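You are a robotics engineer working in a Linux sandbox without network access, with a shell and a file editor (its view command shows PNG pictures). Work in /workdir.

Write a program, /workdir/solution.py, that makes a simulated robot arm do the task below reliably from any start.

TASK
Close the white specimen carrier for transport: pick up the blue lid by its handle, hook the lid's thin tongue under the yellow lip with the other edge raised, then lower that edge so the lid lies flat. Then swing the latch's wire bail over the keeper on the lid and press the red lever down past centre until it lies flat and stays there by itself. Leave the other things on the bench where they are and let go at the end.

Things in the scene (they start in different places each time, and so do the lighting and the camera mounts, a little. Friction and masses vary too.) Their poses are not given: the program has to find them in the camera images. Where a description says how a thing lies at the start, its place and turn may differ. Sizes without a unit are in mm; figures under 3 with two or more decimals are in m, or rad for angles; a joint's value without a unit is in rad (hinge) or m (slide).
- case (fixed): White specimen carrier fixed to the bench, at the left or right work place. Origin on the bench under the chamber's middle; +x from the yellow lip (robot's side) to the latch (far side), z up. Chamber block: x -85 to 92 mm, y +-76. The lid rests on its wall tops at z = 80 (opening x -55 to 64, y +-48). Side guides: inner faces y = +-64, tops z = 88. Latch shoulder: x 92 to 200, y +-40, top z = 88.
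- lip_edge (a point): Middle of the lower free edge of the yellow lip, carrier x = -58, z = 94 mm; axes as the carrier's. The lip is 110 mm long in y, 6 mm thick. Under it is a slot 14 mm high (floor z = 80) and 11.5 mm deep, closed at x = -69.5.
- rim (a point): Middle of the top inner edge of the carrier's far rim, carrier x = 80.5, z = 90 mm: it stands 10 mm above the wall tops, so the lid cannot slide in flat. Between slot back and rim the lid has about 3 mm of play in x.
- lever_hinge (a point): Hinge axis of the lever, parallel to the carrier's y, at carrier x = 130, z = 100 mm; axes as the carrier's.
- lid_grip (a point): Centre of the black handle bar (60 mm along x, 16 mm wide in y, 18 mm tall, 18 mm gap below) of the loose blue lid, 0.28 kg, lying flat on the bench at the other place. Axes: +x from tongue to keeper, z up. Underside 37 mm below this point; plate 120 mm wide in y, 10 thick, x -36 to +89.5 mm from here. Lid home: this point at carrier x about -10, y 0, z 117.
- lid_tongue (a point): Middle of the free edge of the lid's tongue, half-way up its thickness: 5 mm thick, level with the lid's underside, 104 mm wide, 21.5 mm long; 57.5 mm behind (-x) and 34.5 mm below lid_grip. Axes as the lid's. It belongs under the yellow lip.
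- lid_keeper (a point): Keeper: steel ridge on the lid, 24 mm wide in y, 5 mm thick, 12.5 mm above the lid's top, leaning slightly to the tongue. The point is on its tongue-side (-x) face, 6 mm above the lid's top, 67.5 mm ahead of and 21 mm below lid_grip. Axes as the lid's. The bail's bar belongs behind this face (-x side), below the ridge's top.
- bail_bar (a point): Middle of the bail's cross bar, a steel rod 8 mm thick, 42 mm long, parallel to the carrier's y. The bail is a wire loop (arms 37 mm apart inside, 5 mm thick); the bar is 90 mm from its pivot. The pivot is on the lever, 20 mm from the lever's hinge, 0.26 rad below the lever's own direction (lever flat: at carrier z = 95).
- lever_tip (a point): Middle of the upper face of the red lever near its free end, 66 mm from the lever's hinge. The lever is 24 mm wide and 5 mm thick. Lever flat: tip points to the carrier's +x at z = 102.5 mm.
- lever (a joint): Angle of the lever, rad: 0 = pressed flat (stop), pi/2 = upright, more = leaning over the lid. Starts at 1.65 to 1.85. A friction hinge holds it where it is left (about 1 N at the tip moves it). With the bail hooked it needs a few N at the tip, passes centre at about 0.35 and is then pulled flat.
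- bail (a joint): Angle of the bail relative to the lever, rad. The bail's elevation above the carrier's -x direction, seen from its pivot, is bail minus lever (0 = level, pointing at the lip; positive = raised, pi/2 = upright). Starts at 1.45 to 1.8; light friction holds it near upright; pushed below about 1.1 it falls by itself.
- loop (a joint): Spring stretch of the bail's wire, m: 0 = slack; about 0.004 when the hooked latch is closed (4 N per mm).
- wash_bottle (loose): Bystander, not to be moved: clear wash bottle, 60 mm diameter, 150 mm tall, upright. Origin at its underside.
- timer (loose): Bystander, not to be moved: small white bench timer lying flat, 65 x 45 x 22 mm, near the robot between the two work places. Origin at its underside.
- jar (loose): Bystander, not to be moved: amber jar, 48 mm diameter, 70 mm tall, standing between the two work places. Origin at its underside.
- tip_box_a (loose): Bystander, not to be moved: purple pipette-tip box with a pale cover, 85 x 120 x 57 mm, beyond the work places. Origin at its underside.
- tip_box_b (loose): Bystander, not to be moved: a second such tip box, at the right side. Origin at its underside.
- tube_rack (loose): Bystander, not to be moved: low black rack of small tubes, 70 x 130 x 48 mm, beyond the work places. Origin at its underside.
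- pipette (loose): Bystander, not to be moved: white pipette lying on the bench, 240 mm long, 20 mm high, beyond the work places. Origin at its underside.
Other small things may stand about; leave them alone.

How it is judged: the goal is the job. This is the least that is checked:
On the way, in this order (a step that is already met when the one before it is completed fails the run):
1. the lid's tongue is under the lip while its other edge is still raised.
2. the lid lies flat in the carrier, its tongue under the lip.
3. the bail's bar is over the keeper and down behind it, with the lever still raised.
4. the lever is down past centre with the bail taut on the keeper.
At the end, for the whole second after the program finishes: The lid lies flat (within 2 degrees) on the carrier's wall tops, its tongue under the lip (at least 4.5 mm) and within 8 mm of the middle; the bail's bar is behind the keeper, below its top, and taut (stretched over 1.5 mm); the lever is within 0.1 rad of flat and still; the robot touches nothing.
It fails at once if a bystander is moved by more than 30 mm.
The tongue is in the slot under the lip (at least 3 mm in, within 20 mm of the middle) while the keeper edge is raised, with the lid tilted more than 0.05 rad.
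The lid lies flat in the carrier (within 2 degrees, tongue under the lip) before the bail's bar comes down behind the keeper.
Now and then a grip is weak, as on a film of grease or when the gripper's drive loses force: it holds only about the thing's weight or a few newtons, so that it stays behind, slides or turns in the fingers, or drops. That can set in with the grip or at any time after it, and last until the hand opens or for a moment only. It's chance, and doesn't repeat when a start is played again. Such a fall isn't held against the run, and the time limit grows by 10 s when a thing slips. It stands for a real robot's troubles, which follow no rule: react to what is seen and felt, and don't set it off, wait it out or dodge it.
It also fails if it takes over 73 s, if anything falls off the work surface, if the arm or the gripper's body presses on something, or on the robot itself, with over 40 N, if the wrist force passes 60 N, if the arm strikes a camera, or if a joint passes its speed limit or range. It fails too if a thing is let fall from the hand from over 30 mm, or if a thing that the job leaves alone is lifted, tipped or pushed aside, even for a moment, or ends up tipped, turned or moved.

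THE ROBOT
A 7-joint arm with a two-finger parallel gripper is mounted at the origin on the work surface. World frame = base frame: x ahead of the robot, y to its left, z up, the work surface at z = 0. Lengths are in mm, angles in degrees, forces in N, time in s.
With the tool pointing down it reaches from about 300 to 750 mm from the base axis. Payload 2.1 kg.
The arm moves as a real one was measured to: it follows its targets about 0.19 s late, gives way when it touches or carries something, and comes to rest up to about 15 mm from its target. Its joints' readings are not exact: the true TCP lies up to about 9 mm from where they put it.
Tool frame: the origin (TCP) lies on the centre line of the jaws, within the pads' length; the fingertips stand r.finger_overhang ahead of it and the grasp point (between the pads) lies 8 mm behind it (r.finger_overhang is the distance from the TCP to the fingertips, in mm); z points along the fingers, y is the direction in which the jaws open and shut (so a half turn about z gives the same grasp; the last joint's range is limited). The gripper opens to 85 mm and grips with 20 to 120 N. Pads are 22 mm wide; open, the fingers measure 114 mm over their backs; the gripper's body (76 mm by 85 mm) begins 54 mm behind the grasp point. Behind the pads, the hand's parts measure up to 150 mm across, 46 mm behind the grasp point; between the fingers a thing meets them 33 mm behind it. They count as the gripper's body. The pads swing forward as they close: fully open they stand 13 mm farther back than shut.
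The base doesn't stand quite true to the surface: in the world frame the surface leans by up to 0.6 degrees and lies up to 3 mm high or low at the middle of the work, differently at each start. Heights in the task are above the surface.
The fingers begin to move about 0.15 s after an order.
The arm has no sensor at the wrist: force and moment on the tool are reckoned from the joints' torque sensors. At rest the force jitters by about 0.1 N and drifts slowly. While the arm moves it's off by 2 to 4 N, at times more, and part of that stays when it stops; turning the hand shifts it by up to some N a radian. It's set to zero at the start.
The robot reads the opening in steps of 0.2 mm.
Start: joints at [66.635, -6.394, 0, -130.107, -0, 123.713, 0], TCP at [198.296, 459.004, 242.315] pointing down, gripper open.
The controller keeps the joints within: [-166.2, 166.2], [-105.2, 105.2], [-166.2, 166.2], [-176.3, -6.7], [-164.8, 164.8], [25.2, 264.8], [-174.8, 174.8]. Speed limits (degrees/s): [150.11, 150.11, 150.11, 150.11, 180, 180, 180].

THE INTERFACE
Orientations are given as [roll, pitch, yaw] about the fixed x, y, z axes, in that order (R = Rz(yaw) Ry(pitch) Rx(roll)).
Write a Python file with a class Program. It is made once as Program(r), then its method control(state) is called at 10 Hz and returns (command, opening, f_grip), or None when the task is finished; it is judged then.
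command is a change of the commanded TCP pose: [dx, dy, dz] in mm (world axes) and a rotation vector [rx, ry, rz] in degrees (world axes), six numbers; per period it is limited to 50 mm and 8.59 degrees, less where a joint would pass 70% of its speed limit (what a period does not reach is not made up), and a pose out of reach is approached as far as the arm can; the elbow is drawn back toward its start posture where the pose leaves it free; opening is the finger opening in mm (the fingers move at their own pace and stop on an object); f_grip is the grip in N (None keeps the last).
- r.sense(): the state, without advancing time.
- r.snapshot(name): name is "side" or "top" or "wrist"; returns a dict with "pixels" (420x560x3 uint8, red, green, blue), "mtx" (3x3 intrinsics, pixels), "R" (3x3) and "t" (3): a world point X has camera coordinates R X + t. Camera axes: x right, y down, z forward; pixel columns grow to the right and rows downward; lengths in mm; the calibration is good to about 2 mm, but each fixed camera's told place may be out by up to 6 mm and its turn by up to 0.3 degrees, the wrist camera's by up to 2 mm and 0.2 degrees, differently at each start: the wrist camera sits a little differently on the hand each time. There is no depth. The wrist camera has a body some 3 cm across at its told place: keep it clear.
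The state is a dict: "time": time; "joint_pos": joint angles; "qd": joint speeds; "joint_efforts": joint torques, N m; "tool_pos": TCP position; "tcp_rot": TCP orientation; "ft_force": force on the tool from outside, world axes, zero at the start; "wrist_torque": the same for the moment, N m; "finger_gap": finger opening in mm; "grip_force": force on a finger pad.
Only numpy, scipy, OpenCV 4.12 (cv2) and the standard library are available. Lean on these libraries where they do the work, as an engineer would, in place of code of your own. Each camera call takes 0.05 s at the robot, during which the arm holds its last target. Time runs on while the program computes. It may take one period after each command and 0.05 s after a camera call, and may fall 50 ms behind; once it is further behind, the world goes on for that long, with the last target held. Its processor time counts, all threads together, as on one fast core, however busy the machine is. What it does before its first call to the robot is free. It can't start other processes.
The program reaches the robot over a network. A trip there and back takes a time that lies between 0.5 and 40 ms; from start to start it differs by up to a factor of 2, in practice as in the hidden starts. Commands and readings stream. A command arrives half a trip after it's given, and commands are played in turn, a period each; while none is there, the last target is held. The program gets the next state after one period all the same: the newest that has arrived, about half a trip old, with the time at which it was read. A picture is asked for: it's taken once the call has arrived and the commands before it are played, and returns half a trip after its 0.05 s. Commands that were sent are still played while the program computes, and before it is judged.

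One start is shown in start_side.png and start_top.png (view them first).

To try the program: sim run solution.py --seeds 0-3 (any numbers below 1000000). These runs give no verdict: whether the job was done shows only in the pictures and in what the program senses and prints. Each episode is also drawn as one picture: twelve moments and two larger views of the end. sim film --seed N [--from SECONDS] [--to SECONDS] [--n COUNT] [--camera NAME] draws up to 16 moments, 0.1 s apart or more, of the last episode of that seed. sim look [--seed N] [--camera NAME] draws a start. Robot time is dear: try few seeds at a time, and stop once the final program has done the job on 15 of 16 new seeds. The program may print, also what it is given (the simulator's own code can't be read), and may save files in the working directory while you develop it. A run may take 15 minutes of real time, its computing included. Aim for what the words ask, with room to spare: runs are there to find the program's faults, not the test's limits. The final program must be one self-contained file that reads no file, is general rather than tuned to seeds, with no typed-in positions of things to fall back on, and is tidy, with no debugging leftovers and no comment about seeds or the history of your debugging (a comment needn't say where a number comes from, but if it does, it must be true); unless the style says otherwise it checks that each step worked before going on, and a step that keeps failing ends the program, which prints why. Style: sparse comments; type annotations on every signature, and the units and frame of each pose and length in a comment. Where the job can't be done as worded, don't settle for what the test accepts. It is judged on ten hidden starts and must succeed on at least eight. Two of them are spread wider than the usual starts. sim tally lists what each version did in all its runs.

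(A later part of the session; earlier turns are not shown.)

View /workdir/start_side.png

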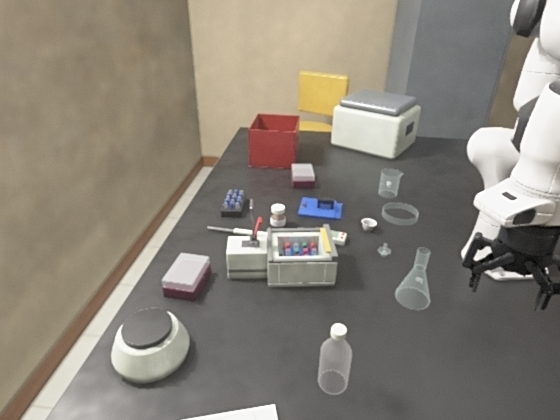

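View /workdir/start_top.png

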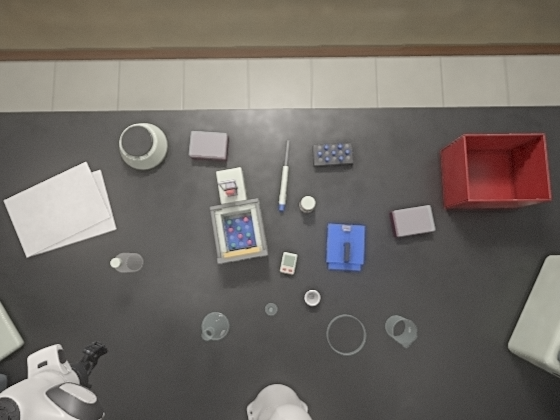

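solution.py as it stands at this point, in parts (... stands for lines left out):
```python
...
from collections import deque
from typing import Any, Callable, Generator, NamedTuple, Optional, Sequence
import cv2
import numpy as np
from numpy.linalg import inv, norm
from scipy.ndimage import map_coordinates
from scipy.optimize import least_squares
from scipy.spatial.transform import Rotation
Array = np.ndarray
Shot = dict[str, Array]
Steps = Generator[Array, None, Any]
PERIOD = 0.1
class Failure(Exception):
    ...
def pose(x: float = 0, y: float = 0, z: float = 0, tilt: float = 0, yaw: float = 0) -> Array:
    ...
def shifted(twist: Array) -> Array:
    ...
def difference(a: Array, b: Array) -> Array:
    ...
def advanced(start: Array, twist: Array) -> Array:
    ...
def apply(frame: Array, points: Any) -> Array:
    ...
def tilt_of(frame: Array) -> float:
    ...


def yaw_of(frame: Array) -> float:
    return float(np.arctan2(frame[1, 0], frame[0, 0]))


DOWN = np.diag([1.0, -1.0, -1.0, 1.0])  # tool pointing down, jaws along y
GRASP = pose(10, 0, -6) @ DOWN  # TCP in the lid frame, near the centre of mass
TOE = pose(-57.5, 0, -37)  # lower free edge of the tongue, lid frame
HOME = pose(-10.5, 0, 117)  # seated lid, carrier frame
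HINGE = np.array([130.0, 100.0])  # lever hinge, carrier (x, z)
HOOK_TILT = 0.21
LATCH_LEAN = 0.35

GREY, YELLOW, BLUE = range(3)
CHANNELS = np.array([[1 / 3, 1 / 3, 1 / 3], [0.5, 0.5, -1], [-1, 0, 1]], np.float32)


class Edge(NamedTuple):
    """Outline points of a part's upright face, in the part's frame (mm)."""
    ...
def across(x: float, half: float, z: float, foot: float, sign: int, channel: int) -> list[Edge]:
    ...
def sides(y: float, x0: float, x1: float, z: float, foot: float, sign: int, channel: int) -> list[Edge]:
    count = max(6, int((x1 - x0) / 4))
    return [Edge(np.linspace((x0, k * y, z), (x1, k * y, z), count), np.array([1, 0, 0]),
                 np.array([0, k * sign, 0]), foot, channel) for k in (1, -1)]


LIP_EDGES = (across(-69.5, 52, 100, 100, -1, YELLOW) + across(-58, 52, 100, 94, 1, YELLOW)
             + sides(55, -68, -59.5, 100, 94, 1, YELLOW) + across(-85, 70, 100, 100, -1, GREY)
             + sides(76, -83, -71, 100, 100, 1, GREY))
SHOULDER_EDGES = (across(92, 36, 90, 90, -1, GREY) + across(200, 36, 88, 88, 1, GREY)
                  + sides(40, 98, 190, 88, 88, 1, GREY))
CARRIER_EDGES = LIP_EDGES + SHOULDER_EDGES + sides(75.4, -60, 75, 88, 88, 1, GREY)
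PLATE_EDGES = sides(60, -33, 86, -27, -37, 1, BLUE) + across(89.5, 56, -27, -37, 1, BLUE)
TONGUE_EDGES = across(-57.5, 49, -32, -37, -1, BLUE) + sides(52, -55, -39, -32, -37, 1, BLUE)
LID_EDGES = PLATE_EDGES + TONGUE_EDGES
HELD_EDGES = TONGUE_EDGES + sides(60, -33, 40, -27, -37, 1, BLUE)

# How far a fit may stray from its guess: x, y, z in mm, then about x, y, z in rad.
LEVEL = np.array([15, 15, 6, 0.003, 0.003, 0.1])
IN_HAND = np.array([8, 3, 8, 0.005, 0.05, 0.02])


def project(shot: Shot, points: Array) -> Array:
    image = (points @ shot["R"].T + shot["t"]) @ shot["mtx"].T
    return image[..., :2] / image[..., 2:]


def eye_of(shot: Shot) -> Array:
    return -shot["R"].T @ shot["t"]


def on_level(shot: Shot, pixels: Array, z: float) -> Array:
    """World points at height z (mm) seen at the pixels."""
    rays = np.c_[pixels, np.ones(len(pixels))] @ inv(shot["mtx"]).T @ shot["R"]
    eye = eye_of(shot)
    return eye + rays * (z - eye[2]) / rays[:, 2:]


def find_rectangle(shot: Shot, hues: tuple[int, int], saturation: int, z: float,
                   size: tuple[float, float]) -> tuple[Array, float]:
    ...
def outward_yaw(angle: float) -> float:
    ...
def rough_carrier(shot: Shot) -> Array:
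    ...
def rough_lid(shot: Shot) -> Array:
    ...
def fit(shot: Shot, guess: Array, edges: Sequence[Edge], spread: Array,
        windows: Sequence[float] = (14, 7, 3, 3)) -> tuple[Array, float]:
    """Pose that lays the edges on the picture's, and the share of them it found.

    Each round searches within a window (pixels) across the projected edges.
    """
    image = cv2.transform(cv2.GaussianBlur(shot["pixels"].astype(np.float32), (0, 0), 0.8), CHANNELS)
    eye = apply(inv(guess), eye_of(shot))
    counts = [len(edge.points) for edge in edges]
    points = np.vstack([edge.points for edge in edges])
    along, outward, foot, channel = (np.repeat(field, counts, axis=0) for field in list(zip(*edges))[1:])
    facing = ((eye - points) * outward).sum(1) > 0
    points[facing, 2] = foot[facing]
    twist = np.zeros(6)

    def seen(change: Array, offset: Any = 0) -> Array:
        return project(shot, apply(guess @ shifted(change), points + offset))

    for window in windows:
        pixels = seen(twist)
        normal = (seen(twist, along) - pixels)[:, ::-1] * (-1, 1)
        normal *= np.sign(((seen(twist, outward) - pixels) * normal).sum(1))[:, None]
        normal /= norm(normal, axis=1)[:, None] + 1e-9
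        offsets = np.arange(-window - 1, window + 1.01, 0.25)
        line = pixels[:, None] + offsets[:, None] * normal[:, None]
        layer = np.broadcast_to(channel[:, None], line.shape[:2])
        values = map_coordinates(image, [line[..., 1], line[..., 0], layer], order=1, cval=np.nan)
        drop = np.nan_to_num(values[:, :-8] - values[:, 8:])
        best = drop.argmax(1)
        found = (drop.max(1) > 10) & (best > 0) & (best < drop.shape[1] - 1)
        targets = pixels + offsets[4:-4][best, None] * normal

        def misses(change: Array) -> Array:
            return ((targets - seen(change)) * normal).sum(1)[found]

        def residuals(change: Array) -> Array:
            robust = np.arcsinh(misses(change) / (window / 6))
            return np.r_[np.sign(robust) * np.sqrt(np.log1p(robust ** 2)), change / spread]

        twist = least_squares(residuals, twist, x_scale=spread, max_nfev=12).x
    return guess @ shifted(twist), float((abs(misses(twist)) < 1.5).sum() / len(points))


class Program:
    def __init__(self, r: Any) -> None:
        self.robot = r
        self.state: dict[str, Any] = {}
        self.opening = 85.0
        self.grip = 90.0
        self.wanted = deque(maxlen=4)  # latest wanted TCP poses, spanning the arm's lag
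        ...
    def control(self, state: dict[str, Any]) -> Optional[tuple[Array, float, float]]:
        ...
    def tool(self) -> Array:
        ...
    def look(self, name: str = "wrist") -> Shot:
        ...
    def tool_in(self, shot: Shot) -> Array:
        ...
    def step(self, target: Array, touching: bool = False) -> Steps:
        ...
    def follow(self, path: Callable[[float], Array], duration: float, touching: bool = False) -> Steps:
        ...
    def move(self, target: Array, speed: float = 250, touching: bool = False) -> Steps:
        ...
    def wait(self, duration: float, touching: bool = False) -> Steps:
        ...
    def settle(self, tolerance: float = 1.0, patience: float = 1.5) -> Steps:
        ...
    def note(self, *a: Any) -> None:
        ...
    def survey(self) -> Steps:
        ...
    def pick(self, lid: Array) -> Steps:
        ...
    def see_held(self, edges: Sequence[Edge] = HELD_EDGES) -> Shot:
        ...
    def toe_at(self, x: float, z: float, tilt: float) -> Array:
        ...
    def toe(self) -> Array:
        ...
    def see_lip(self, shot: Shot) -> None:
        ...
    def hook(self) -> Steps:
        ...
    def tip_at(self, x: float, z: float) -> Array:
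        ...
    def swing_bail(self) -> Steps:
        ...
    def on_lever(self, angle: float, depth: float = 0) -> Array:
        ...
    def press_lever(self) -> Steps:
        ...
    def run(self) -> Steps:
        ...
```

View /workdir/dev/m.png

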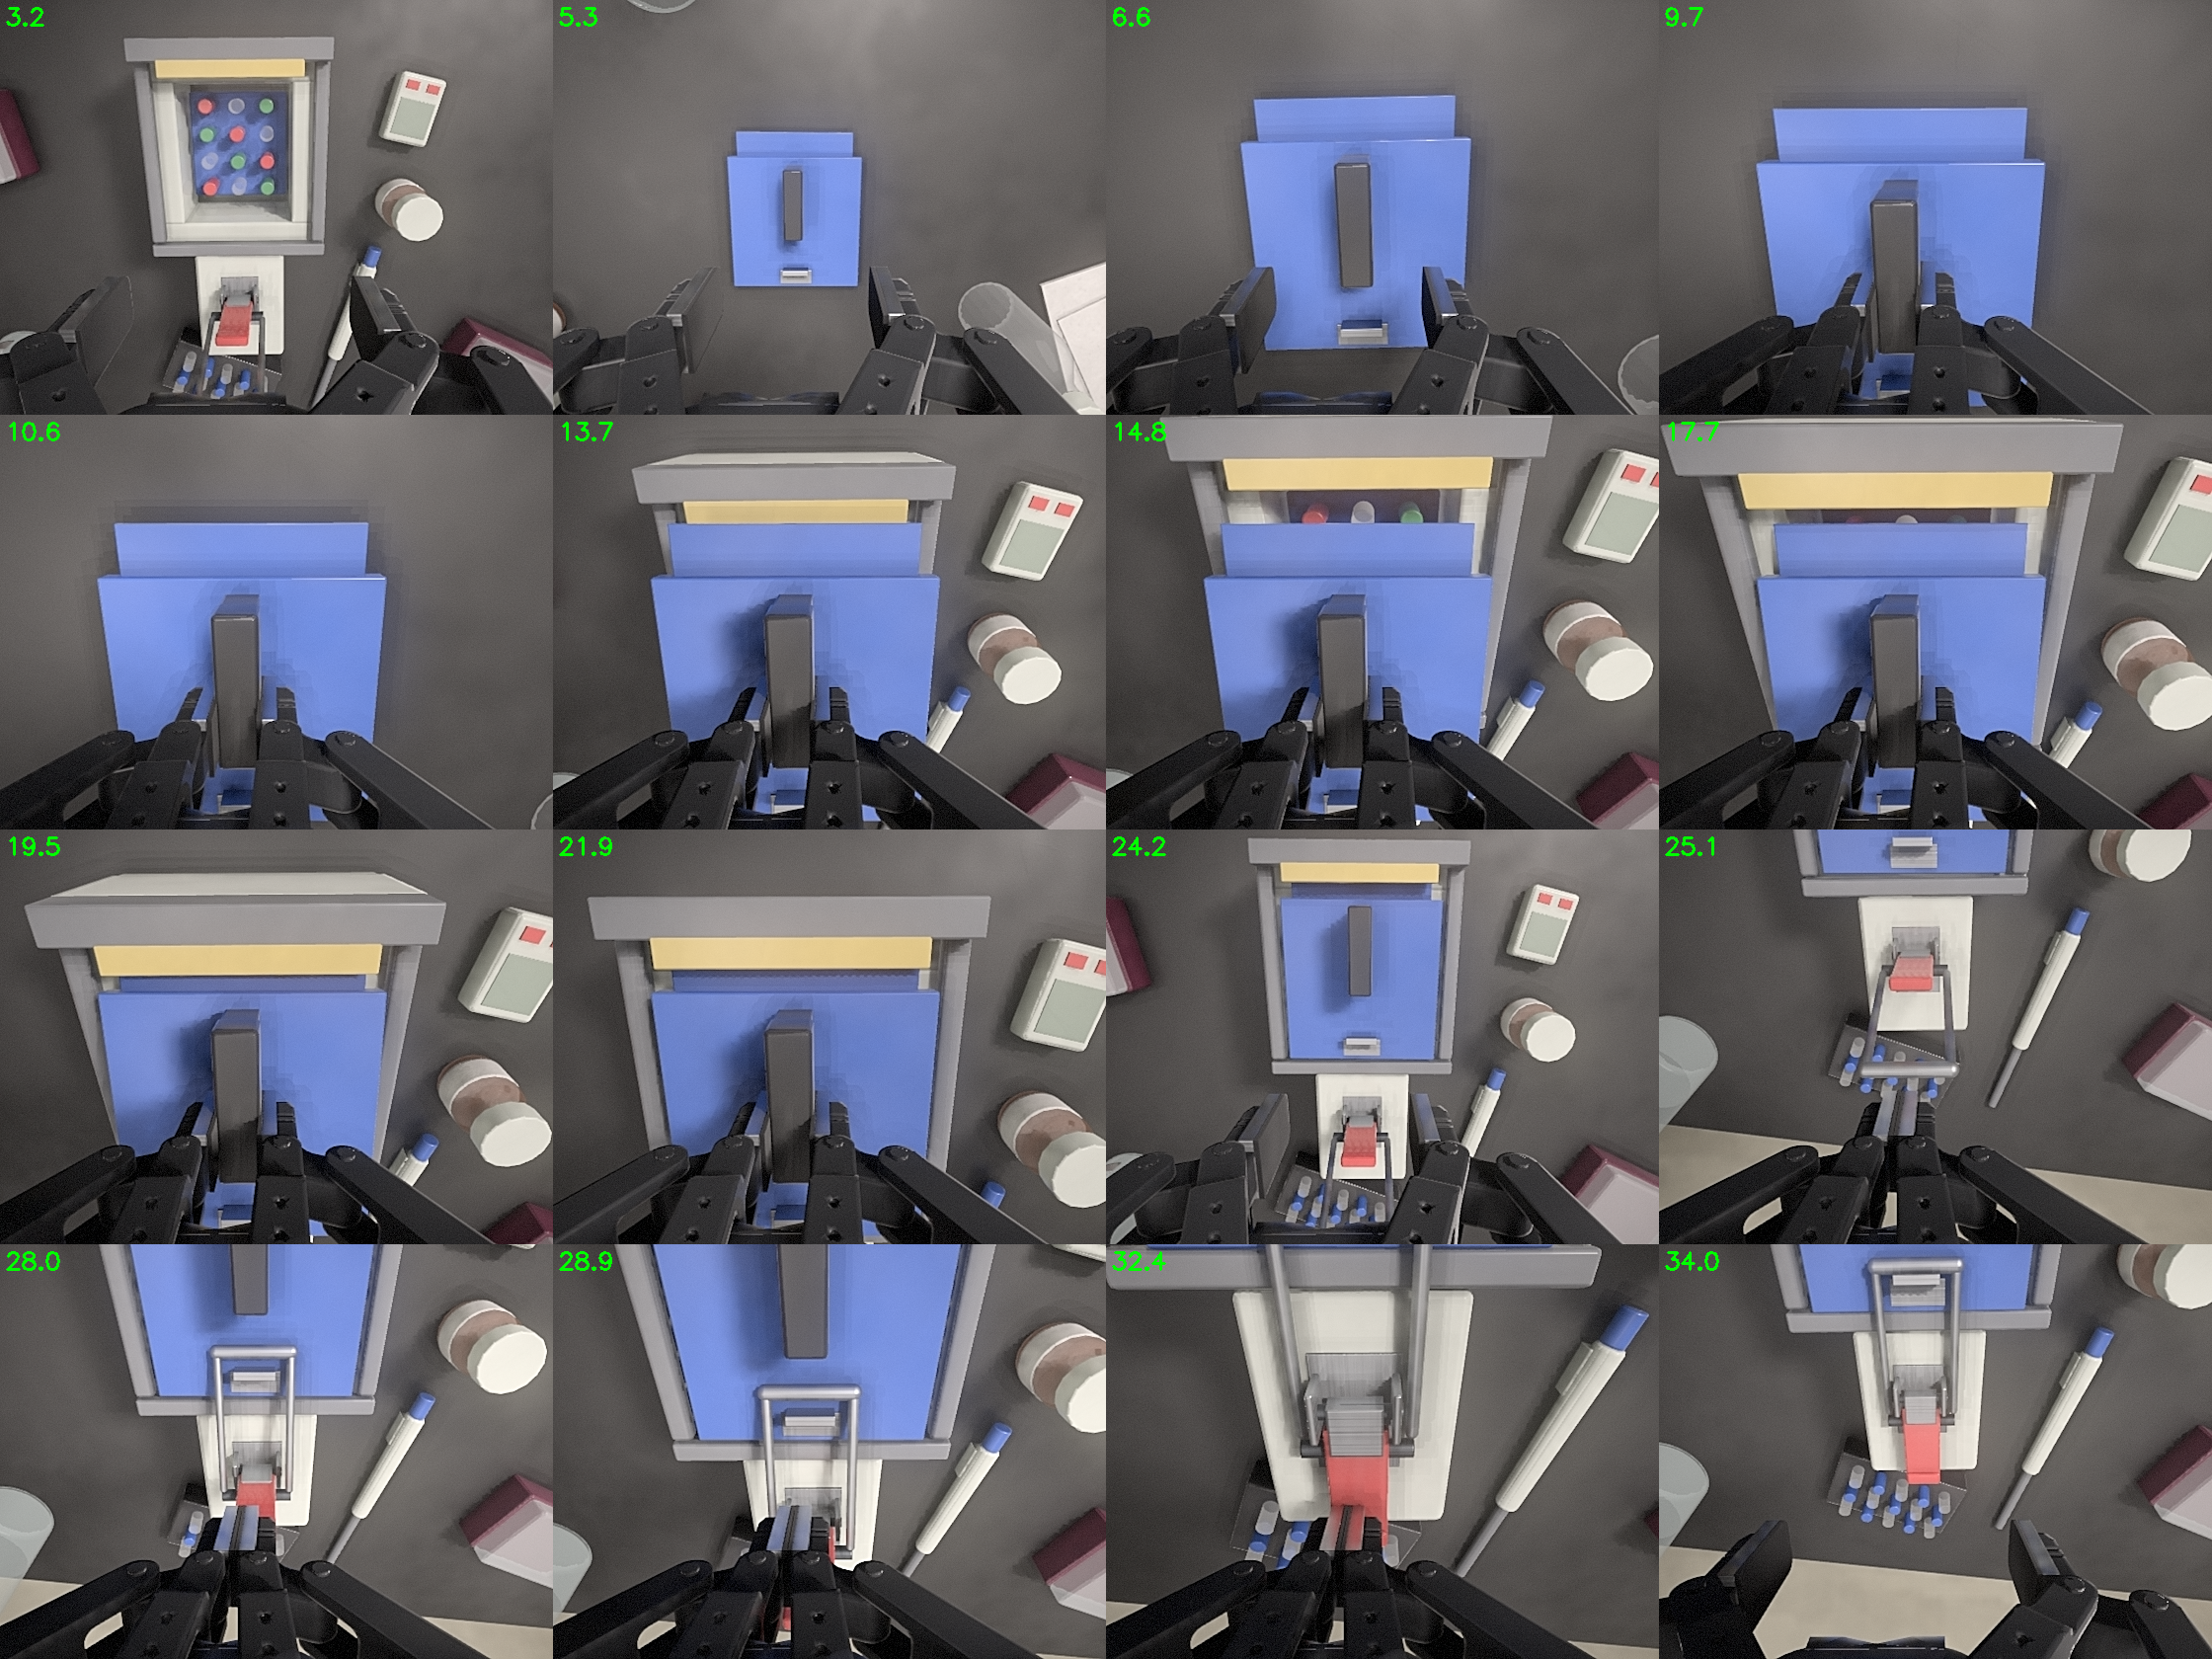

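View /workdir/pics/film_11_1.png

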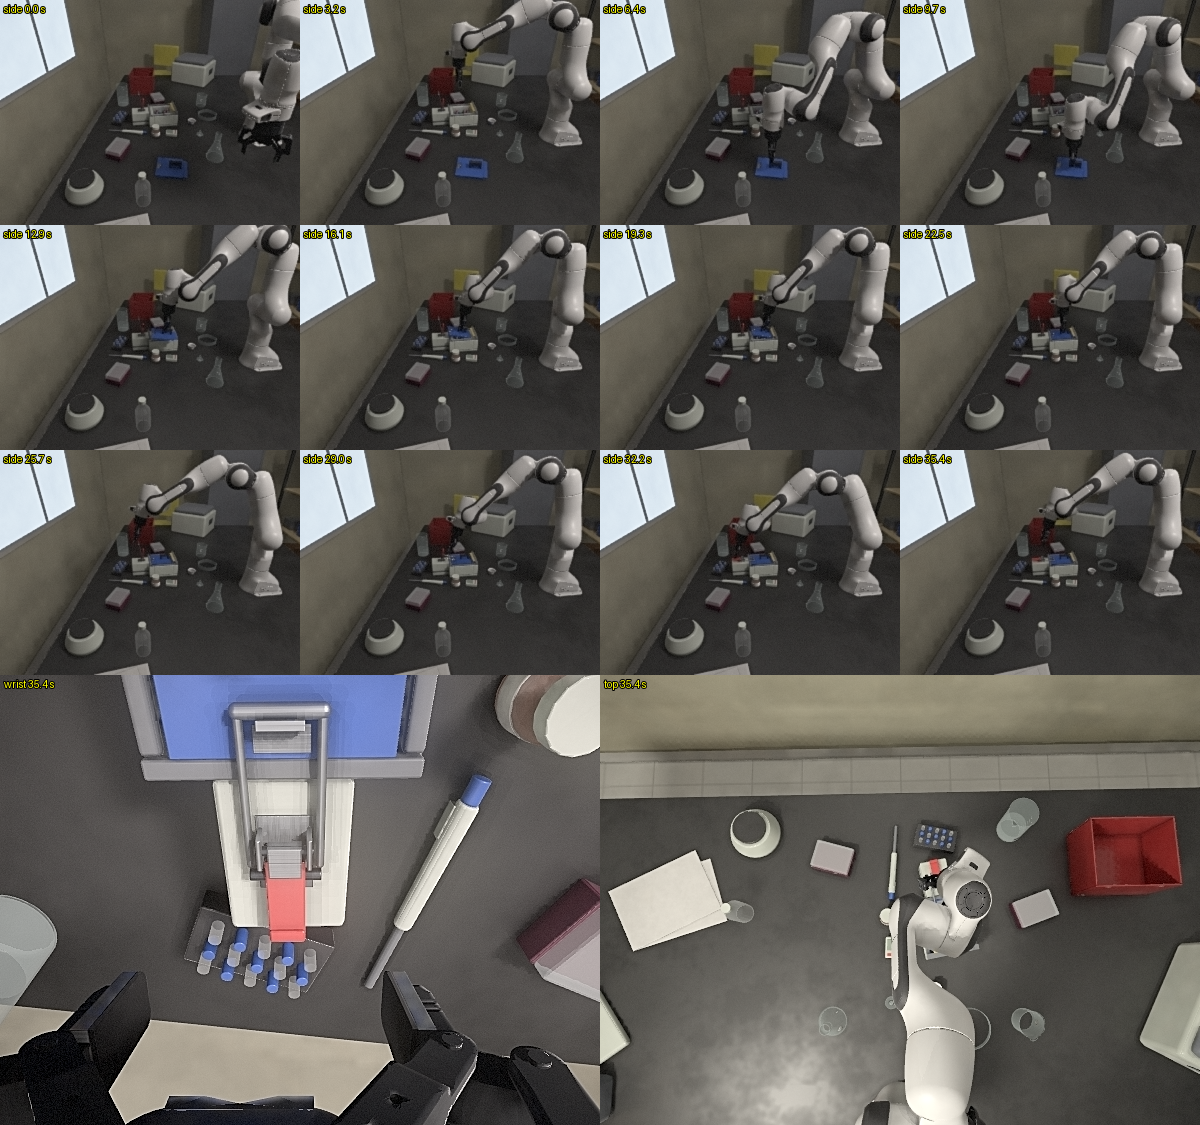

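```bash
cd /workdir; cat > dev/a.py <<'E'
import pickle,sys;sys.path.insert(0,'.')
from solution import *
np.set_printoptions(precision=1,suppress=True,linewidth=190)
log,sh=pickle.load(open('dev/r_13313.95.pkl','rb'))
out=[]
for n,t,s,C,H in sh:
    if t<24: continue
    C2,share=fit(s,C,CARRIER_EDGES[6:] if t>25 else CARRIER_EDGES,LEVEL,(14,7,3,3))
    print(round(t,1),(inv(C)@C2)[:3,3],apply(inv(C)@C2,[130,0,90]),share,apply(inv(C2),eye_of(s)))
    X,Y=np.meshgrid(np.arange(20,240,.25),np.arange(-40,40,.25))
    uv=project(s,apply(C2,np.dstack([X,Y,np.where(X<100,94,102.5)]))).astype('f4')
    im=cv2.remap(s['pixels'],uv[...,0],uv[...,1],cv2.INTER_CUBIC)[...,::-1].copy()
    for x in range(20,240,10): cv2.line(im,((x-20)*4,0),((x-20)*4,15),(0,255,0));cv2.putText(im,str(x),((x-20)*4-10,28),0,.4,(0,255,0))
    out.append(im)
cv2.imwrite('dev/m.png',np.vstack([np.hstack(out[i:i+2]) for i in (0,2,4)]))
D=pickle.load(open('dev/s0_b951.pkl','rb'))
cv2.imwrite('dev/m2.png',cv2.resize(np.hstack([D['side']['pixels'],D['top']['pixels']])[...,::-1],None,fx=1.7,fy=1.7))
E
python3 dev/a.py
```

View /workdir/dev/m.png

```text
24.2 [ 0.1 -3.9 -1.4] [130.7  -4.4  87.8] 0.9845559845559846 [-32.8  13.1 383. ]
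25.1 [ 1.2  0.3 -0.9] [131.5  -0.3  88.7] 0.5714285714285714 [ 38.4  15.6 358.3]
28.0 [0.  1.7 1.1] [130.4   2.   90.5] 0.7077922077922078 [-35.5  10.4 297.9]
28.9 [0.2 2.6 0.8] [130.2   2.9  90.8] 0.6103896103896104 [-36.3   8.5 255.3]
32.4 [ 1.8  2.2 -2.1] [131.3   2.8  88.6] 0.45454545454545453 [ 62.2   8.7 217.9]
34.0 [0.2 0.9 0.8] [130.6   1.3  90.2] 0.5064935064935064 [ 14.7  11.  307.2]
```

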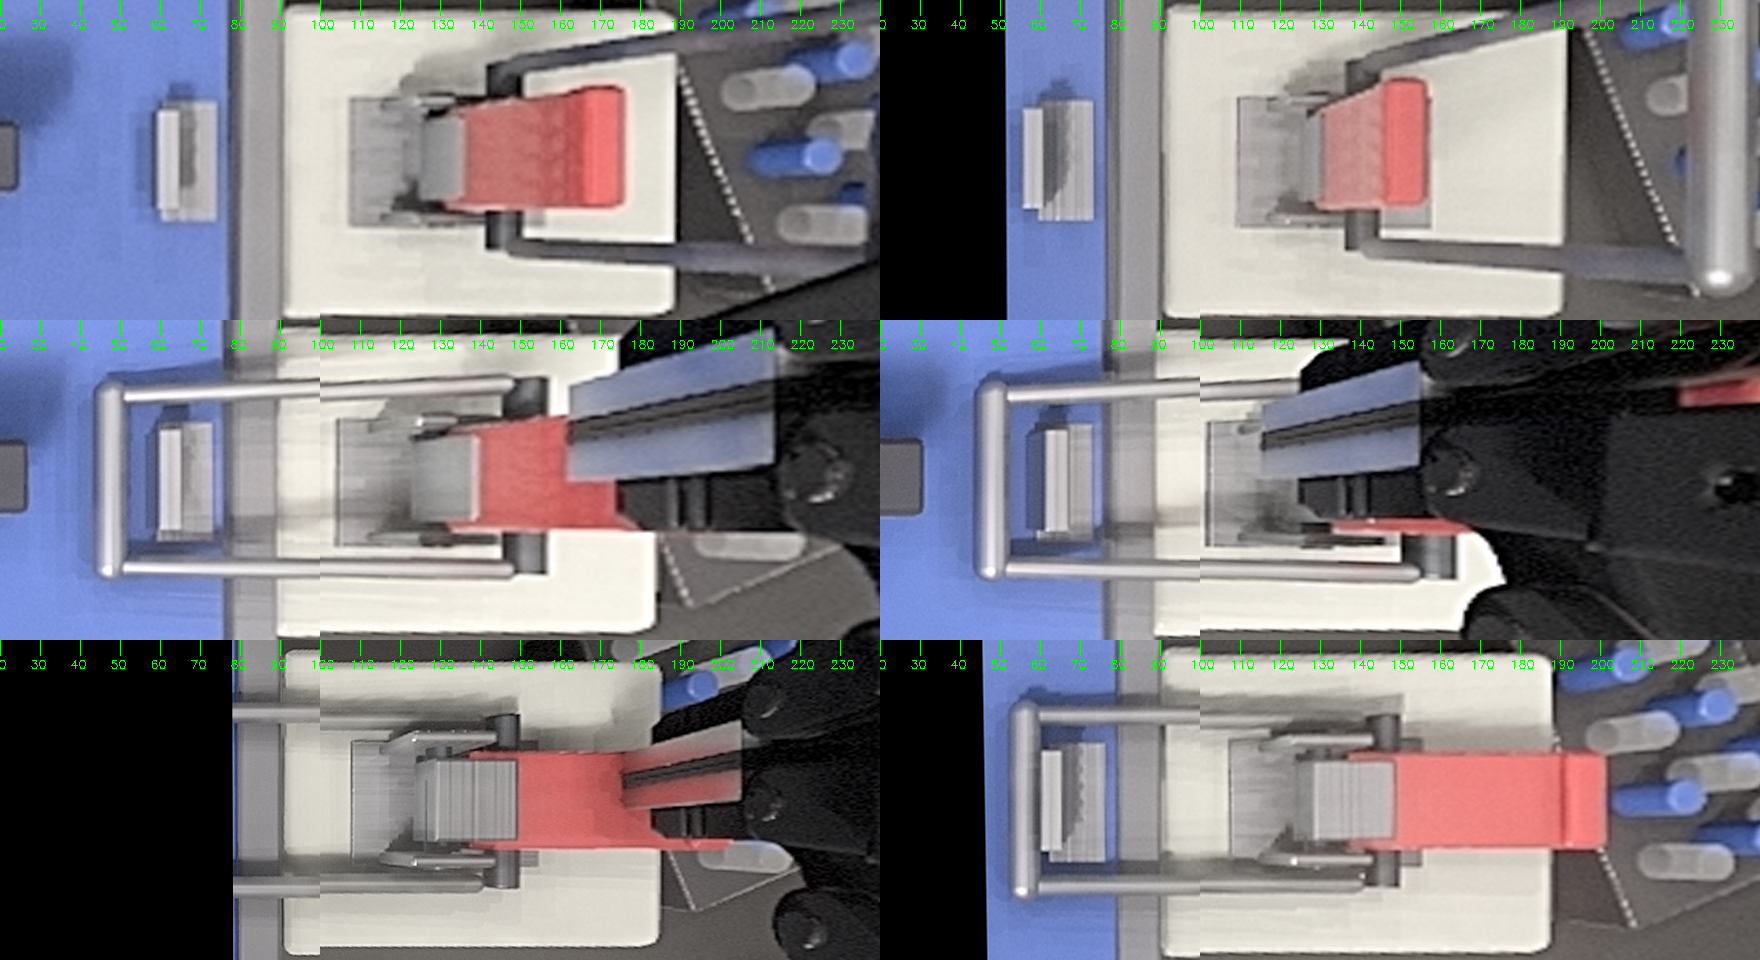

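```bash
cd /workdir; cat > dev/edit.py <<'E'
s=open('solution.py').read()
head=s[:s.index('class Program:')]
head=head.replace('GRASP = pose(10, 0, -6) @ DOWN','GRASP = pose(15, 0, -7) @ DOWN')
head=head.replace('''HOOK_TILT = 0.21
LATCH_LEAN = 0.35
''','''HOOK_TILT = 0.21  # of the lid while its tongue goes in
LATCH_LEAN = 0.35  # of the hand while it works the latch
VIEW_HEIGHT = 245.0  # world z of the TCP, clear of the upright bail
FORCE_LIMIT = 30.0
EMPTY_GAP = 8.0  # half the handle's width
X, Y, Z = range(3)
''')
head=head.replace('''LID_EDGES = PLATE_EDGES + TONGUE_EDGES
HELD_EDGES = TONGUE_EDGES + sides(60, -33, 40, -27, -37, 1, BLUE)
''','''STEP_EDGES = [Edge(np.linspace((-36, k * 54, -27), (-36, k * 58, -27), 4), np.array([0, 1, 0]),
                   np.array([-1, 0, 0]), -37, BLUE) for k in (1, -1)]
LID_EDGES = PLATE_EDGES + TONGUE_EDGES + STEP_EDGES
HELD_EDGES = TONGUE_EDGES + STEP_EDGES + sides(60, -33, 40, -27, -37, 1, BLUE)
''')
head=head.replace('''CARRIER_EDGES = LIP_EDGES + SHOULDER_EDGES + sides(75.4, -60, 75, 88, 88, 1, GREY)
''','''CARRIER_EDGES = LIP_EDGES + SHOULDER_EDGES + sides(75.4, -60, 75, 88, 88, 1, GREY)
LATCH_EDGES = SHOULDER_EDGES + sides(75.4, 0, 75, 88, 88, 1, GREY)
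''')
head=head.replace('''0.005, 0.05, 0.02])
''','''0.005, 0.05, 0.02])
LOOSE = np.array([25, 25, 25, 0.15, 0.15, 0.2])
WIDE_WINDOWS = (24, 12, 6, 3, 3)
''')
body='''def not_blue(shot: Shot, points: Array) -> Array:
    """Whether each world point (mm) looks other than the lid's blue, lit or shaded."""
    pixels = project(shot, points).astype(np.float32)
    colour = cv2.remap(shot["pixels"], pixels[..., 0], pixels[..., 1], cv2.INTER_LINEAR)
    return colour[..., 0] > 0.76 * colour[..., 2]


def lid_guesses(shot: Shot) -> list[Array]:
    """Face-up lid poses, at any tilt and turn, that would explain the large blue patches."""
    blue = cv2.GaussianBlur(cv2.transform(shot["pixels"].astype(np.float32), CHANNELS)[..., BLUE], (0, 0), 1.5)
    corners = np.array([(-57.5, -57, -30), (-57.5, 57, -30), (89.5, 60, -30), (89.5, -60, -30)])
    guesses = []
    for level in np.array([0.4, 0.8]) * max(np.percentile(blue, 99), 40):
        mask = cv2.morphologyEx(np.uint8(blue > level), cv2.MORPH_OPEN, np.ones((5, 5), np.uint8))
        contours = cv2.findContours(mask, cv2.RETR_EXTERNAL, cv2.CHAIN_APPROX_SIMPLE)[0]
        for contour in sorted(contours, key=cv2.contourArea)[-2:]:
            hull = cv2.convexHull(contour, clockwise=False)
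            if cv2.contourArea(hull) < 2500 or len(hull) < 4:
                continue
            quad = cv2.approxPolyN(hull, 4).reshape(-1, 2).astype(float)
            if len(quad) != 4:
                continue
            for turn in range(4):
                _, rotation, place = cv2.solvePnP(corners, np.roll(quad, turn, 0), shot["mtx"], None,
                                                  flags=cv2.SOLVEPNP_SQPNP)
                guess = camera_of(shot) @ shifted(np.r_[place.ravel(), rotation.ravel()])
                if guess[2, 2] > 0.4 and -40 < guess[2, 3] < 220:
                    guesses.append(guess)
    return guesses


def locate_lid(shot: Shot, expected: Array) -> Optional[Array]:
    """Pose of the lid in a wrist picture, wherever it lies."""
    def scored(guess: Array, spread: Array) -> tuple[float, Array]:
        lid, share = fit(shot, guess, LID_EDGES, spread, WIDE_WINDOWS)
        handle = not_blue(shot, apply(lid, np.linspace([(-26, 0, 9)], [(26, 0, 9)], 14))).mean()
        return share - 0.5 * (1 - handle), lid

    options = [scored(expected, LEVEL)]
    if options[0][0] < 0.93:
        options += [scored(guess, LOOSE) for guess in [expected, *lid_guesses(shot)]]
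    score, lid = max(options, key=lambda option: option[0])
    return lid if score > 0.6 and lid[2, 2] > 0.5 else None


def is_seated(shot: Shot, carrier: Array) -> bool:
    lid, share = fit(shot, carrier @ HOME, PLATE_EDGES + STEP_EDGES, IN_HAND)
    error = apply(inv(carrier @ HOME) @ lid, (40, 0, -27)) - (40, 0, -27)
    return share > 0.8 and bool(np.all(abs(error) < (4, 5.5, 3)))


def bar_position(shot: Shot, carrier: Array) -> float:
    """Carrier x (mm) of the bail's bar lying on the lid; infinite if it is not there."""
    x, y = np.meshgrid(np.arange(34, 74, 0.5), np.arange(-17, 17.1, 0.5))
    covered = not_blue(shot, apply(carrier, np.dstack([x, y, np.full_like(x, 94)]))).mean(0) > 0.92
    if covered.sum() < 6:
        return np.inf
    return float(x[0, covered][0] + 4)


def lever_angle(shot: Shot, carrier: Array) -> float:
    """Angle at which the lever's outline best matches the red in the picture."""
    red, green, blue = shot["pixels"].astype(float).transpose(2, 0, 1)
    evidence = np.where(red > 1.3 * np.maximum(green, blue) + 10, 1.0, -1.0)
    corners = [(r, y, h) for r in (19, 70) for y in (-12, 12) for h in (-2.5, 2.5)]

    def match(angle: float) -> float:
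        outline = project(shot, apply(carrier @ pose(HINGE[0], 0, HINGE[1], angle), corners))
        mask = np.zeros(evidence.shape, np.uint8)
        cv2.fillConvexPoly(mask, cv2.convexHull(np.int32(outline.round())), 1)
        return evidence[mask > 0].sum()

    best = max(np.arange(0, 2, 0.05), key=match)
    if match(best) <= 0:
        raise Failure("the lever is not in view")
    return float(best)


def slipped(before: Array, after: Array) -> bool:
    change = difference(after, before)
    return norm(change[:3]) > 2.5 or norm(change[3:]) > 0.045


class Program:
    """Each step is a generator that yields one command per control period."""

    def __init__(self, r: Any) -> None:
        self.robot = r
        self.state: dict[str, Any] = {}
        self.opening = 85.0
        self.holding = False
        self.wanted: deque[Array] = deque(maxlen=4)  # latest wanted TCP poses, spanning the arm's lag
        self.sent = np.eye(4)  # commanded TCP pose
        self.trim = np.zeros(6)  # commanded minus wanted pose, against friction and sag
        self.mount = np.eye(4)  # wrist camera, tool frame
        self.carrier = np.eye(4)
        self.held = inv(GRASP)  # lid, tool frame
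        self.jaw_y = 0.0  # where the wrist camera sees the jaws' middle, tool frame
        self.steps = self.run()

    def control(self, state: dict[str, Any]) -> Optional[tuple[Array, float, float]]:
        self.state = state
        try:
            return next(self.steps), self.opening, GRIP_FORCE
        except StopIteration:
            return None

    def run(self) -> Steps:
        self.sent = self.tool()
        self.restart_from(self.sent)
        self.mount = inv(self.sent) @ camera_of(self.look())
        try:
            overview = self.look("top")
            lid = rough_lid(overview)
            yield from self.find_carrier(rough_carrier(overview))
            yield from self.close_lid(lid)
            yield from self.swing_bail()
            yield from self.press_lever()
            print("The carrier is closed and latched.")
        except Failure as reason:
            print(f"Stopped: {reason}.")

    # Motion

    def tool(self) -> Array:
        turn = Rotation.from_euler("xyz", self.state["tcp_rot"], degrees=True)
        return shifted(np.r_[self.state["tool_pos"], turn.as_rotvec()])

    def restart_from(self, tcp: Array) -> None:
        self.wanted.extend([tcp] * self.wanted.maxlen)

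    def step(self, target: Array, pressing: Sequence[int] = ()) -> Steps:
        """One period toward a TCP pose. Along the pressing carrier axes the arm acts as a spring."""
        if self.holding and self.state["finger_gap"] < EMPTY_GAP:
            self.holding = False
            raise Failure("the lid is not between the fingers")
        force = self.state["ft_force"]
        if norm(force) > FORCE_LIMIT and force @ difference(target, self.tool())[:3] < 0:
            self.restart_from(self.tool())
            self.trim[:] = 0
            raise Failure("the hand ran into something")
        pace = difference(self.wanted[-1], self.wanted[0])
        if norm(pace[:3]) < 25 and norm(pace[3:]) < 0.08:
            error = difference(self.wanted[0], self.tool()) + 0.6 * difference(self.wanted[1], self.wanted[0])
            axes = self.carrier[:3, list(pressing)]
            error[:3] -= axes @ (axes.T @ error[:3])
            limit = np.repeat([15, 0.05], 3)
            self.trim = np.clip(self.trim + 0.2 * error, -limit, limit)
        self.wanted.append(target)
        command = difference(advanced(target, self.trim), self.sent)
        command /= max(1, norm(command[:3]) / 49, norm(command[3:]) / 0.145)
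        self.sent = advanced(self.sent, command)
        yield np.r_[command[:3], np.degrees(command[3:])]

    def follow(self, path: Callable[[float], Array], duration: float, pressing: Sequence[int] = ()) -> Steps:
        """Run along TCP poses path(0) to path(1), easing in and out."""
        count = int(np.ceil(duration / PERIOD))
        for i in range(1, count + 1):
            yield from self.step(path((1 - np.cos(np.pi * i / count)) / 2), pressing)

    def move(self, target: Array, speed: float = 250, pressing: Sequence[int] = ()) -> Steps:
        """Straight move of the TCP at a mean speed in mm/s."""
        start = self.wanted[-1]
        twist = difference(target, start)
        duration = 0.2 + max(norm(twist[:3]) / speed, norm(twist[3:]) / 0.7)
        yield from self.follow(lambda u: advanced(start, u * twist), duration, pressing)

    def rise_to(self, z: float, speed: float = 250) -> Steps:
        """Straight up to world z (mm), if the TCP is lower."""
        if z > self.wanted[-1][2, 3] + 1:
            yield from self.move(pose(z=z - self.wanted[-1][2, 3]) @ self.wanted[-1], speed)

    def wait(self, duration: float, pressing: Sequence[int] = ()) -> Steps:
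        for _ in range(round(duration / PERIOD)):
            yield from self.step(self.wanted[-1], pressing)

    def settle(self) -> Steps:
        yield from self.wait(0.4)
        for _ in range(10):
            error = difference(self.wanted[-1], self.tool())
            if norm(error[:3]) < 2 and norm(error[3:]) < 0.015:
                return
            yield from self.wait(PERIOD)

    # Looking

    def note(self, *a: Any) -> None:
        pass

    def look(self, name: str = "wrist") -> Shot:
        return self.robot.snapshot(name)

    def view(self, place: Array, height: float = VIEW_HEIGHT) -> Steps:
        """Wrist picture from above a pose, the TCP at world z = height (mm)."""
        yaw = np.clip(yaw_of(place), -1.5, 1.5)
        yield from self.move(pose(*place[:2, 3], height, yaw=yaw) @ pose(40) @ DOWN, 290)
        yield from self.wait(0.4)
        return self.look()

    def see_carrier(self, shot: Shot, edges: Sequence[Edge], least_share: float) -> bool:
        """Renew the carrier's pose, which shifts with the arm's errors from one posture to the next."""
        carrier, share = fit(shot, self.carrier, edges, LEVEL, (12, 6, 3, 3))
        self.note('carrier', carrier, share)
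        if share > least_share:
            self.carrier = carrier
        return share > least_share

    def see_held(self) -> Shot:
        """Renew the lid's pose in the hand; it may have slid or turned between the pads."""
        shot = self.look()
        tool = camera_of(shot) @ inv(self.mount)
        lid, share = fit(shot, tool @ self.held, HELD_EDGES, IN_HAND)
        if share < 0.85:
            guesses = [tool @ pose(z=slide) @ pose(z=-8, tilt=turn) @ pose(z=8) @ self.held
                       for slide in (0, 12) for turn in np.linspace(-0.45, 0.45, 7)]
            options = [fit(shot, guess, HELD_EDGES, IN_HAND, WIDE_WINDOWS) for guess in guesses]
            lid, share = max(options + [(lid, share)], key=lambda option: option[1])
        self.note('held', GRASP @ inv(tool) @ lid, share)
        if share < 0.65:
            raise Failure("the lid is not seen in the hand")
        self.held = inv(tool) @ lid
        if abs(tilt_of(GRASP @ self.held)) > 0.45:
            raise Failure("the lid has turned too far in the hand")
        return shot

    def find_carrier(self, rough: Array) -> Steps:
        shot = yield from self.view(rough, VIEW_HEIGHT + 15)
        self.carrier = rough_carrier(shot)
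        if not self.see_carrier(shot, CARRIER_EDGES, 0.55):
            raise Failure("the carrier's outline was not found")

    def find_lid(self, shot: Shot, expected: Array) -> Steps:
        """The lid's pose from this picture or, if it has strayed, from further ones."""
        lid = locate_lid(shot, expected)
        if lid is not None and norm((lid - expected)[:2, 3]) < 50:
            return lid
        for place in (expected, self.carrier):
            if lid is None:
                lid = locate_lid((yield from self.view(place, VIEW_HEIGHT + 130)), expected)
        if lid is not None:
            lid = locate_lid((yield from self.view(lid)), lid)
        if lid is None:
            raise Failure("the lid cannot be found lying handle up")
        return lid

    # Lid

    def close_lid(self, lid: Array) -> Steps:
        """Pick and hook the lid, starting anew from wherever it lies, until it is seen seated."""
        for attempt in range(LID_ATTEMPTS + 1):
            shot = yield from self.view(lid)
            if norm((lid - self.carrier)[:2, 3]) < 80:
                self.see_carrier(shot, CARRIER_EDGES, 0.55)
                if is_seated(shot, self.carrier):
                    return
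            if attempt == LID_ATTEMPTS:
                raise Failure("the lid would not seat")
            lid = yield from self.find_lid(shot, lid)
            self.note('lid', lid)
            try:
                yield from self.grasp(lid)
                if not self.tongue_on_walls():
                    yield from self.lift()
                    yield from self.carry()
                yield from self.hook()
            except Failure as reason:
                print(f"Trying again: {reason}.")
                yield from self.set_down()
            lid = self.tool() @ self.held
            yield from self.release()

    def grasp(self, lid: Array) -> Steps:
        self.opening = 56
        self.held = inv(GRASP)
        yield from self.move(lid @ pose(z=50) @ GRASP, 220)
        yield from self.wait(0.4)
        closer, share = fit(self.look(), lid, LID_EDGES, LEVEL)
        self.note('closer', closer, share)
        if share > 0.45:
            lid = closer
        yield from self.move(lid @ GRASP, 90)
        yield from self.settle()
        self.opening = 0
        yield from self.wait(0.8, (X, Y, Z))
        self.holding = True
        self.held = inv(self.tool()) @ lid
        if not self.tongue_on_walls():
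            self.see_held()
            self.jaw_y = np.clip(self.held[1, 3], -3, 3)

    def toe(self) -> Array:
        """Pose of the held lid's tongue edge, carrier frame."""
        return inv(self.carrier) @ self.tool() @ self.held @ TOE

    def toe_at(self, x: float, z: float, tilt: float = HOOK_TILT) -> Array:
        """TCP pose that puts the tongue's lower edge at carrier (x, 0, z) mm."""
        return self.carrier @ pose(x, 0, z, tilt) @ inv(TOE) @ inv(self.held)

    def tongue_on_walls(self) -> bool:
        toe = self.toe()
        x, y, z = toe[:3, 3]
        return -75 < x < -40 and abs(y) < 14 and 70 < z < 89 and abs(yaw_of(toe)) < 0.2

    def lift(self) -> Steps:
        """Lift a little, then to carrying height, checking at each that the grip holds."""
        gripped = self.held
        for z in (self.wanted[-1][2, 3] + 20, self.toe_at(-60, CARRY_HEIGHT)[2, 3]):
            yield from self.rise_to(z, 160)
            yield from self.wait(0.3)
            self.see_held()
            if slipped(gripped, self.held):
                raise Failure("the lid slips in the fingers")

    def carry(self) -> Steps:
        """Bring the tilted lid over the carrier and stand its tongue on the wall tops."""
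        start = inv(self.carrier) @ self.wanted[-1]
        twist = difference(inv(self.carrier) @ self.toe_at(-60, CARRY_HEIGHT), start)

        def path(u: float) -> Array:
            progress = np.full(6, 1 - (1 - u) ** 2.5)  # line up early, to pass the latch
            progress[Y] = u
            return self.carrier @ advanced(start, progress * twist)

        yield from self.follow(path, 0.4 + max(norm(twist[:3]) / 270, norm(twist[3:]) / 0.55))
        yield from self.wait(0.3)
        self.see_held()
        yield from self.move(self.toe_at(-51, 108), 60)
        yield from self.wait(0.5)
        self.see_carrier(self.see_held(), LIP_EDGES, 0.4)
        self.note('toe', self.toe())
        yield from self.move(self.toe_at(-48, 100), 40)
        yield from self.move(self.toe_at(-48, 75), 40, (Z,))
        yield from self.wait(0.5, (Z,))
        self.see_carrier(self.see_held(), LIP_EDGES, 0.4)
        self.note('toe', self.toe())
        if not self.tongue_on_walls():
            raise Failure("the tongue did not come down in front of the lip")

    def hook(self) -> Steps:
        """Slide the tongue to the back of the slot and lower the lid about it.

        The targets lie beyond the wall tops and the slot's back, so the soft arm leans on both.
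        """
        yield from self.move(self.toe_at(self.toe()[0, 3], 75), 30, (Z,))
        yield from self.move(self.toe_at(-68, 75), 25, (Z,))
        for x in (-76, -82, -88):
            yield from self.move(self.toe_at(x, 75), 30, (X, Z))
            yield from self.wait(0.4, (X, Z))
            self.note('toe', self.toe())
            if self.toe()[0, 3] < -65.5:
                break
        else:
            raise Failure("the tongue did not go under the lip")
        yield from self.follow(lambda u: self.toe_at(x, 75 - 3 * u, HOOK_TILT * (1 - u)), 1.7, (X, Z))
        yield from self.wait(0.5, (X, Z))
        self.note('toe', self.toe())
        yield from self.move(self.toe_at(-71, 78, 0), 60, (X, Z))

    def set_down(self) -> Steps:
        """Lower a lid still in the hand until it is felt to rest."""
        if self.holding:
            self.holding = False
            yield from self.wait(0.3, (X, Y, Z))
            hanging = min(self.state["ft_force"][Z], 0)
            while (self.state["ft_force"][Z] < hanging + 7 and self.state["finger_gap"] > EMPTY_GAP
                   and self.wanted[-1][2, 3] > 10):
                yield from self.step(pose(z=-4) @ self.wanted[-1], (X, Y, Z))
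            self.restart_from(self.tool())
            yield from self.wait(0.3, (X, Y, Z))

    def release(self) -> Steps:
        self.holding = False
        self.opening = 56
        yield from self.wait(0.5, (X, Y, Z))
        yield from self.move(self.wanted[-1] @ pose(z=-35), 120)
        yield from self.rise_to(VIEW_HEIGHT - 30)
        self.opening = 85

    # Latch

    def tip_at(self, x: float, z: float) -> Array:
        """TCP pose that puts the middle of the shut fingertips at carrier (x, 0, z) mm."""
        return self.carrier @ pose(x, 0, z, LATCH_LEAN) @ DOWN @ pose(0, -self.jaw_y, -self.robot.finger_overhang)

    def swing_bail(self) -> Steps:
        """Reach over the bail with shut fingers and draw its bar toward the lid until it falls."""
        self.opening = 0
        for end in (85, 70, 60):
            yield from self.rise_to(VIEW_HEIGHT)
            yield from self.move(self.tip_at(185, 238))
            yield from self.wait(0.2)
            yield from self.move(self.tip_at(185, 195), 130)
            yield from self.move(self.tip_at(end, 190), 80)
            yield from self.wait(0.8)
            shot = self.look()
            self.see_carrier(shot, LATCH_EDGES, 0.4)
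            print('bar', bar_position(shot, self.carrier))
            if bar_position(shot, self.carrier) < 57:
                return
            print("Trying again: the bail's bar is not behind the keeper.")
        raise Failure("the bail would not drop behind the keeper")

    def on_lever(self, angle: float, depth: float = 0) -> Array:
        """TCP pose with the fingertips' edge on the lever's face, or depth mm into it."""
        half_pad = 11
        radius = 57 - half_pad * np.cos(angle - LATCH_LEAN)
        height = 2.5 + half_pad * abs(np.sin(angle - LATCH_LEAN)) - depth
        cos, sin = np.cos(angle), np.sin(angle)
        return self.tip_at(*(HINGE + (radius * cos - height * sin, radius * sin + height * cos)))

    def press_lever(self) -> Steps:
        """Follow the lever's arc down with the fingertips, let go and see that it stays."""
        start = 2.1  # behind the lever however far it leans over the lid
        for depth in (3, 8, 14):
            self.opening = 0
            yield from self.move(self.tip_at(85, 192))
            yield from self.move(self.on_lever(start), 90)
            yield from self.wait(0.3)
            self.see_carrier(self.look(), LATCH_EDGES, 0.35)
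            yield from self.follow(lambda u: self.on_lever(start * (1 - u), depth * u), 3.2)
            yield from self.wait(0.4, (X, Z))
            yield from self.move(self.tip_at(170, 190), 140)
            self.opening = 85
            shot = yield from self.view(self.carrier @ pose(15))
            self.see_carrier(shot, CARRIER_EDGES, 0.55)
            print('bar', bar_position(shot, self.carrier), 'lever', lever_angle(shot, self.carrier))
            if bar_position(shot, self.carrier) > 60.5:
                raise Failure("the bail has come off the keeper")
            if lever_angle(shot, self.carrier) < 0.12:
                if not is_seated(shot, self.carrier):
                    raise Failure("the lid has left its seat")
                return
            print("Trying again: the lever is not flat.")
        raise Failure("the lever would not stay down")
'''
head=head.replace('FORCE_LIMIT = 30.0\n','CARRY_HEIGHT = 125.0  # carrier z of the tongue, clear of the lip\nGRIP_FORCE = 90.0\nFORCE_LIMIT = 30.0\nLID_ATTEMPTS = 4\n')
head=head.replace('''def eye_of(shot: Shot) -> Array:
    return -shot["R"].T @ shot["t"]
''','''def camera_of(shot: Shot) -> Array:
    return inv(np.vstack([np.c_[shot["R"], shot["t"]], (0, 0, 0, 1)]))
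''').replace('eye_of(shot)','camera_of(shot)[:3, 3]')
open('solution.py','w').write(head+body)
E
python3 dev/edit.py; cat > dev/b.py <<'E'
import pickle,sys,time;sys.path.insert(0,'.')
from solution import *
np.set_printoptions(precision=1,suppress=True,linewidth=190)
log,sh=pickle.load(open('dev/r_13313.95.pkl','rb'))
for n,t,s,C,H in sh:
    if 5<t<6 or 24<t<25:
        g=lid_guesses(s);t0=time.time();L=locate_lid(s,pose(400,0,100));print(len(g),None if L is None else (L[:3,3],np.degrees(tilt_of(L)),np.degrees(yaw_of(L))),time.time()-t0)
    if t<24: continue
    C2,share=fit(s,C,LATCH_EDGES if t>25 else CARRIER_EDGES,LEVEL,(14,7,3,3))
    try: la=lever_angle(s,C2)
    except Failure: la=None
    print(round(t,1),share,bar_position(s,C2),la,is_seated(s,C2))
E
python3 dev/b.py
```

```text
8 (array([463.8, 280.1,  37.2]), np.float64(-0.4285608616202831), np.float64(-4.086315618833191)) 0.4914426803588867
8 None 0.5086984634399414
24.2 0.9845559845559846 inf 1.6500000000000001 True
25.1 0.7457627118644068 inf 1.6500000000000001 False
28.0 0.8898305084745762 48.5 1.9500000000000002 False
28.9 0.7203389830508474 49.0 None False
32.4 0.5932203389830508 inf 0.0 False
34.0 0.6610169491525424 57.0 0.05 False
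```

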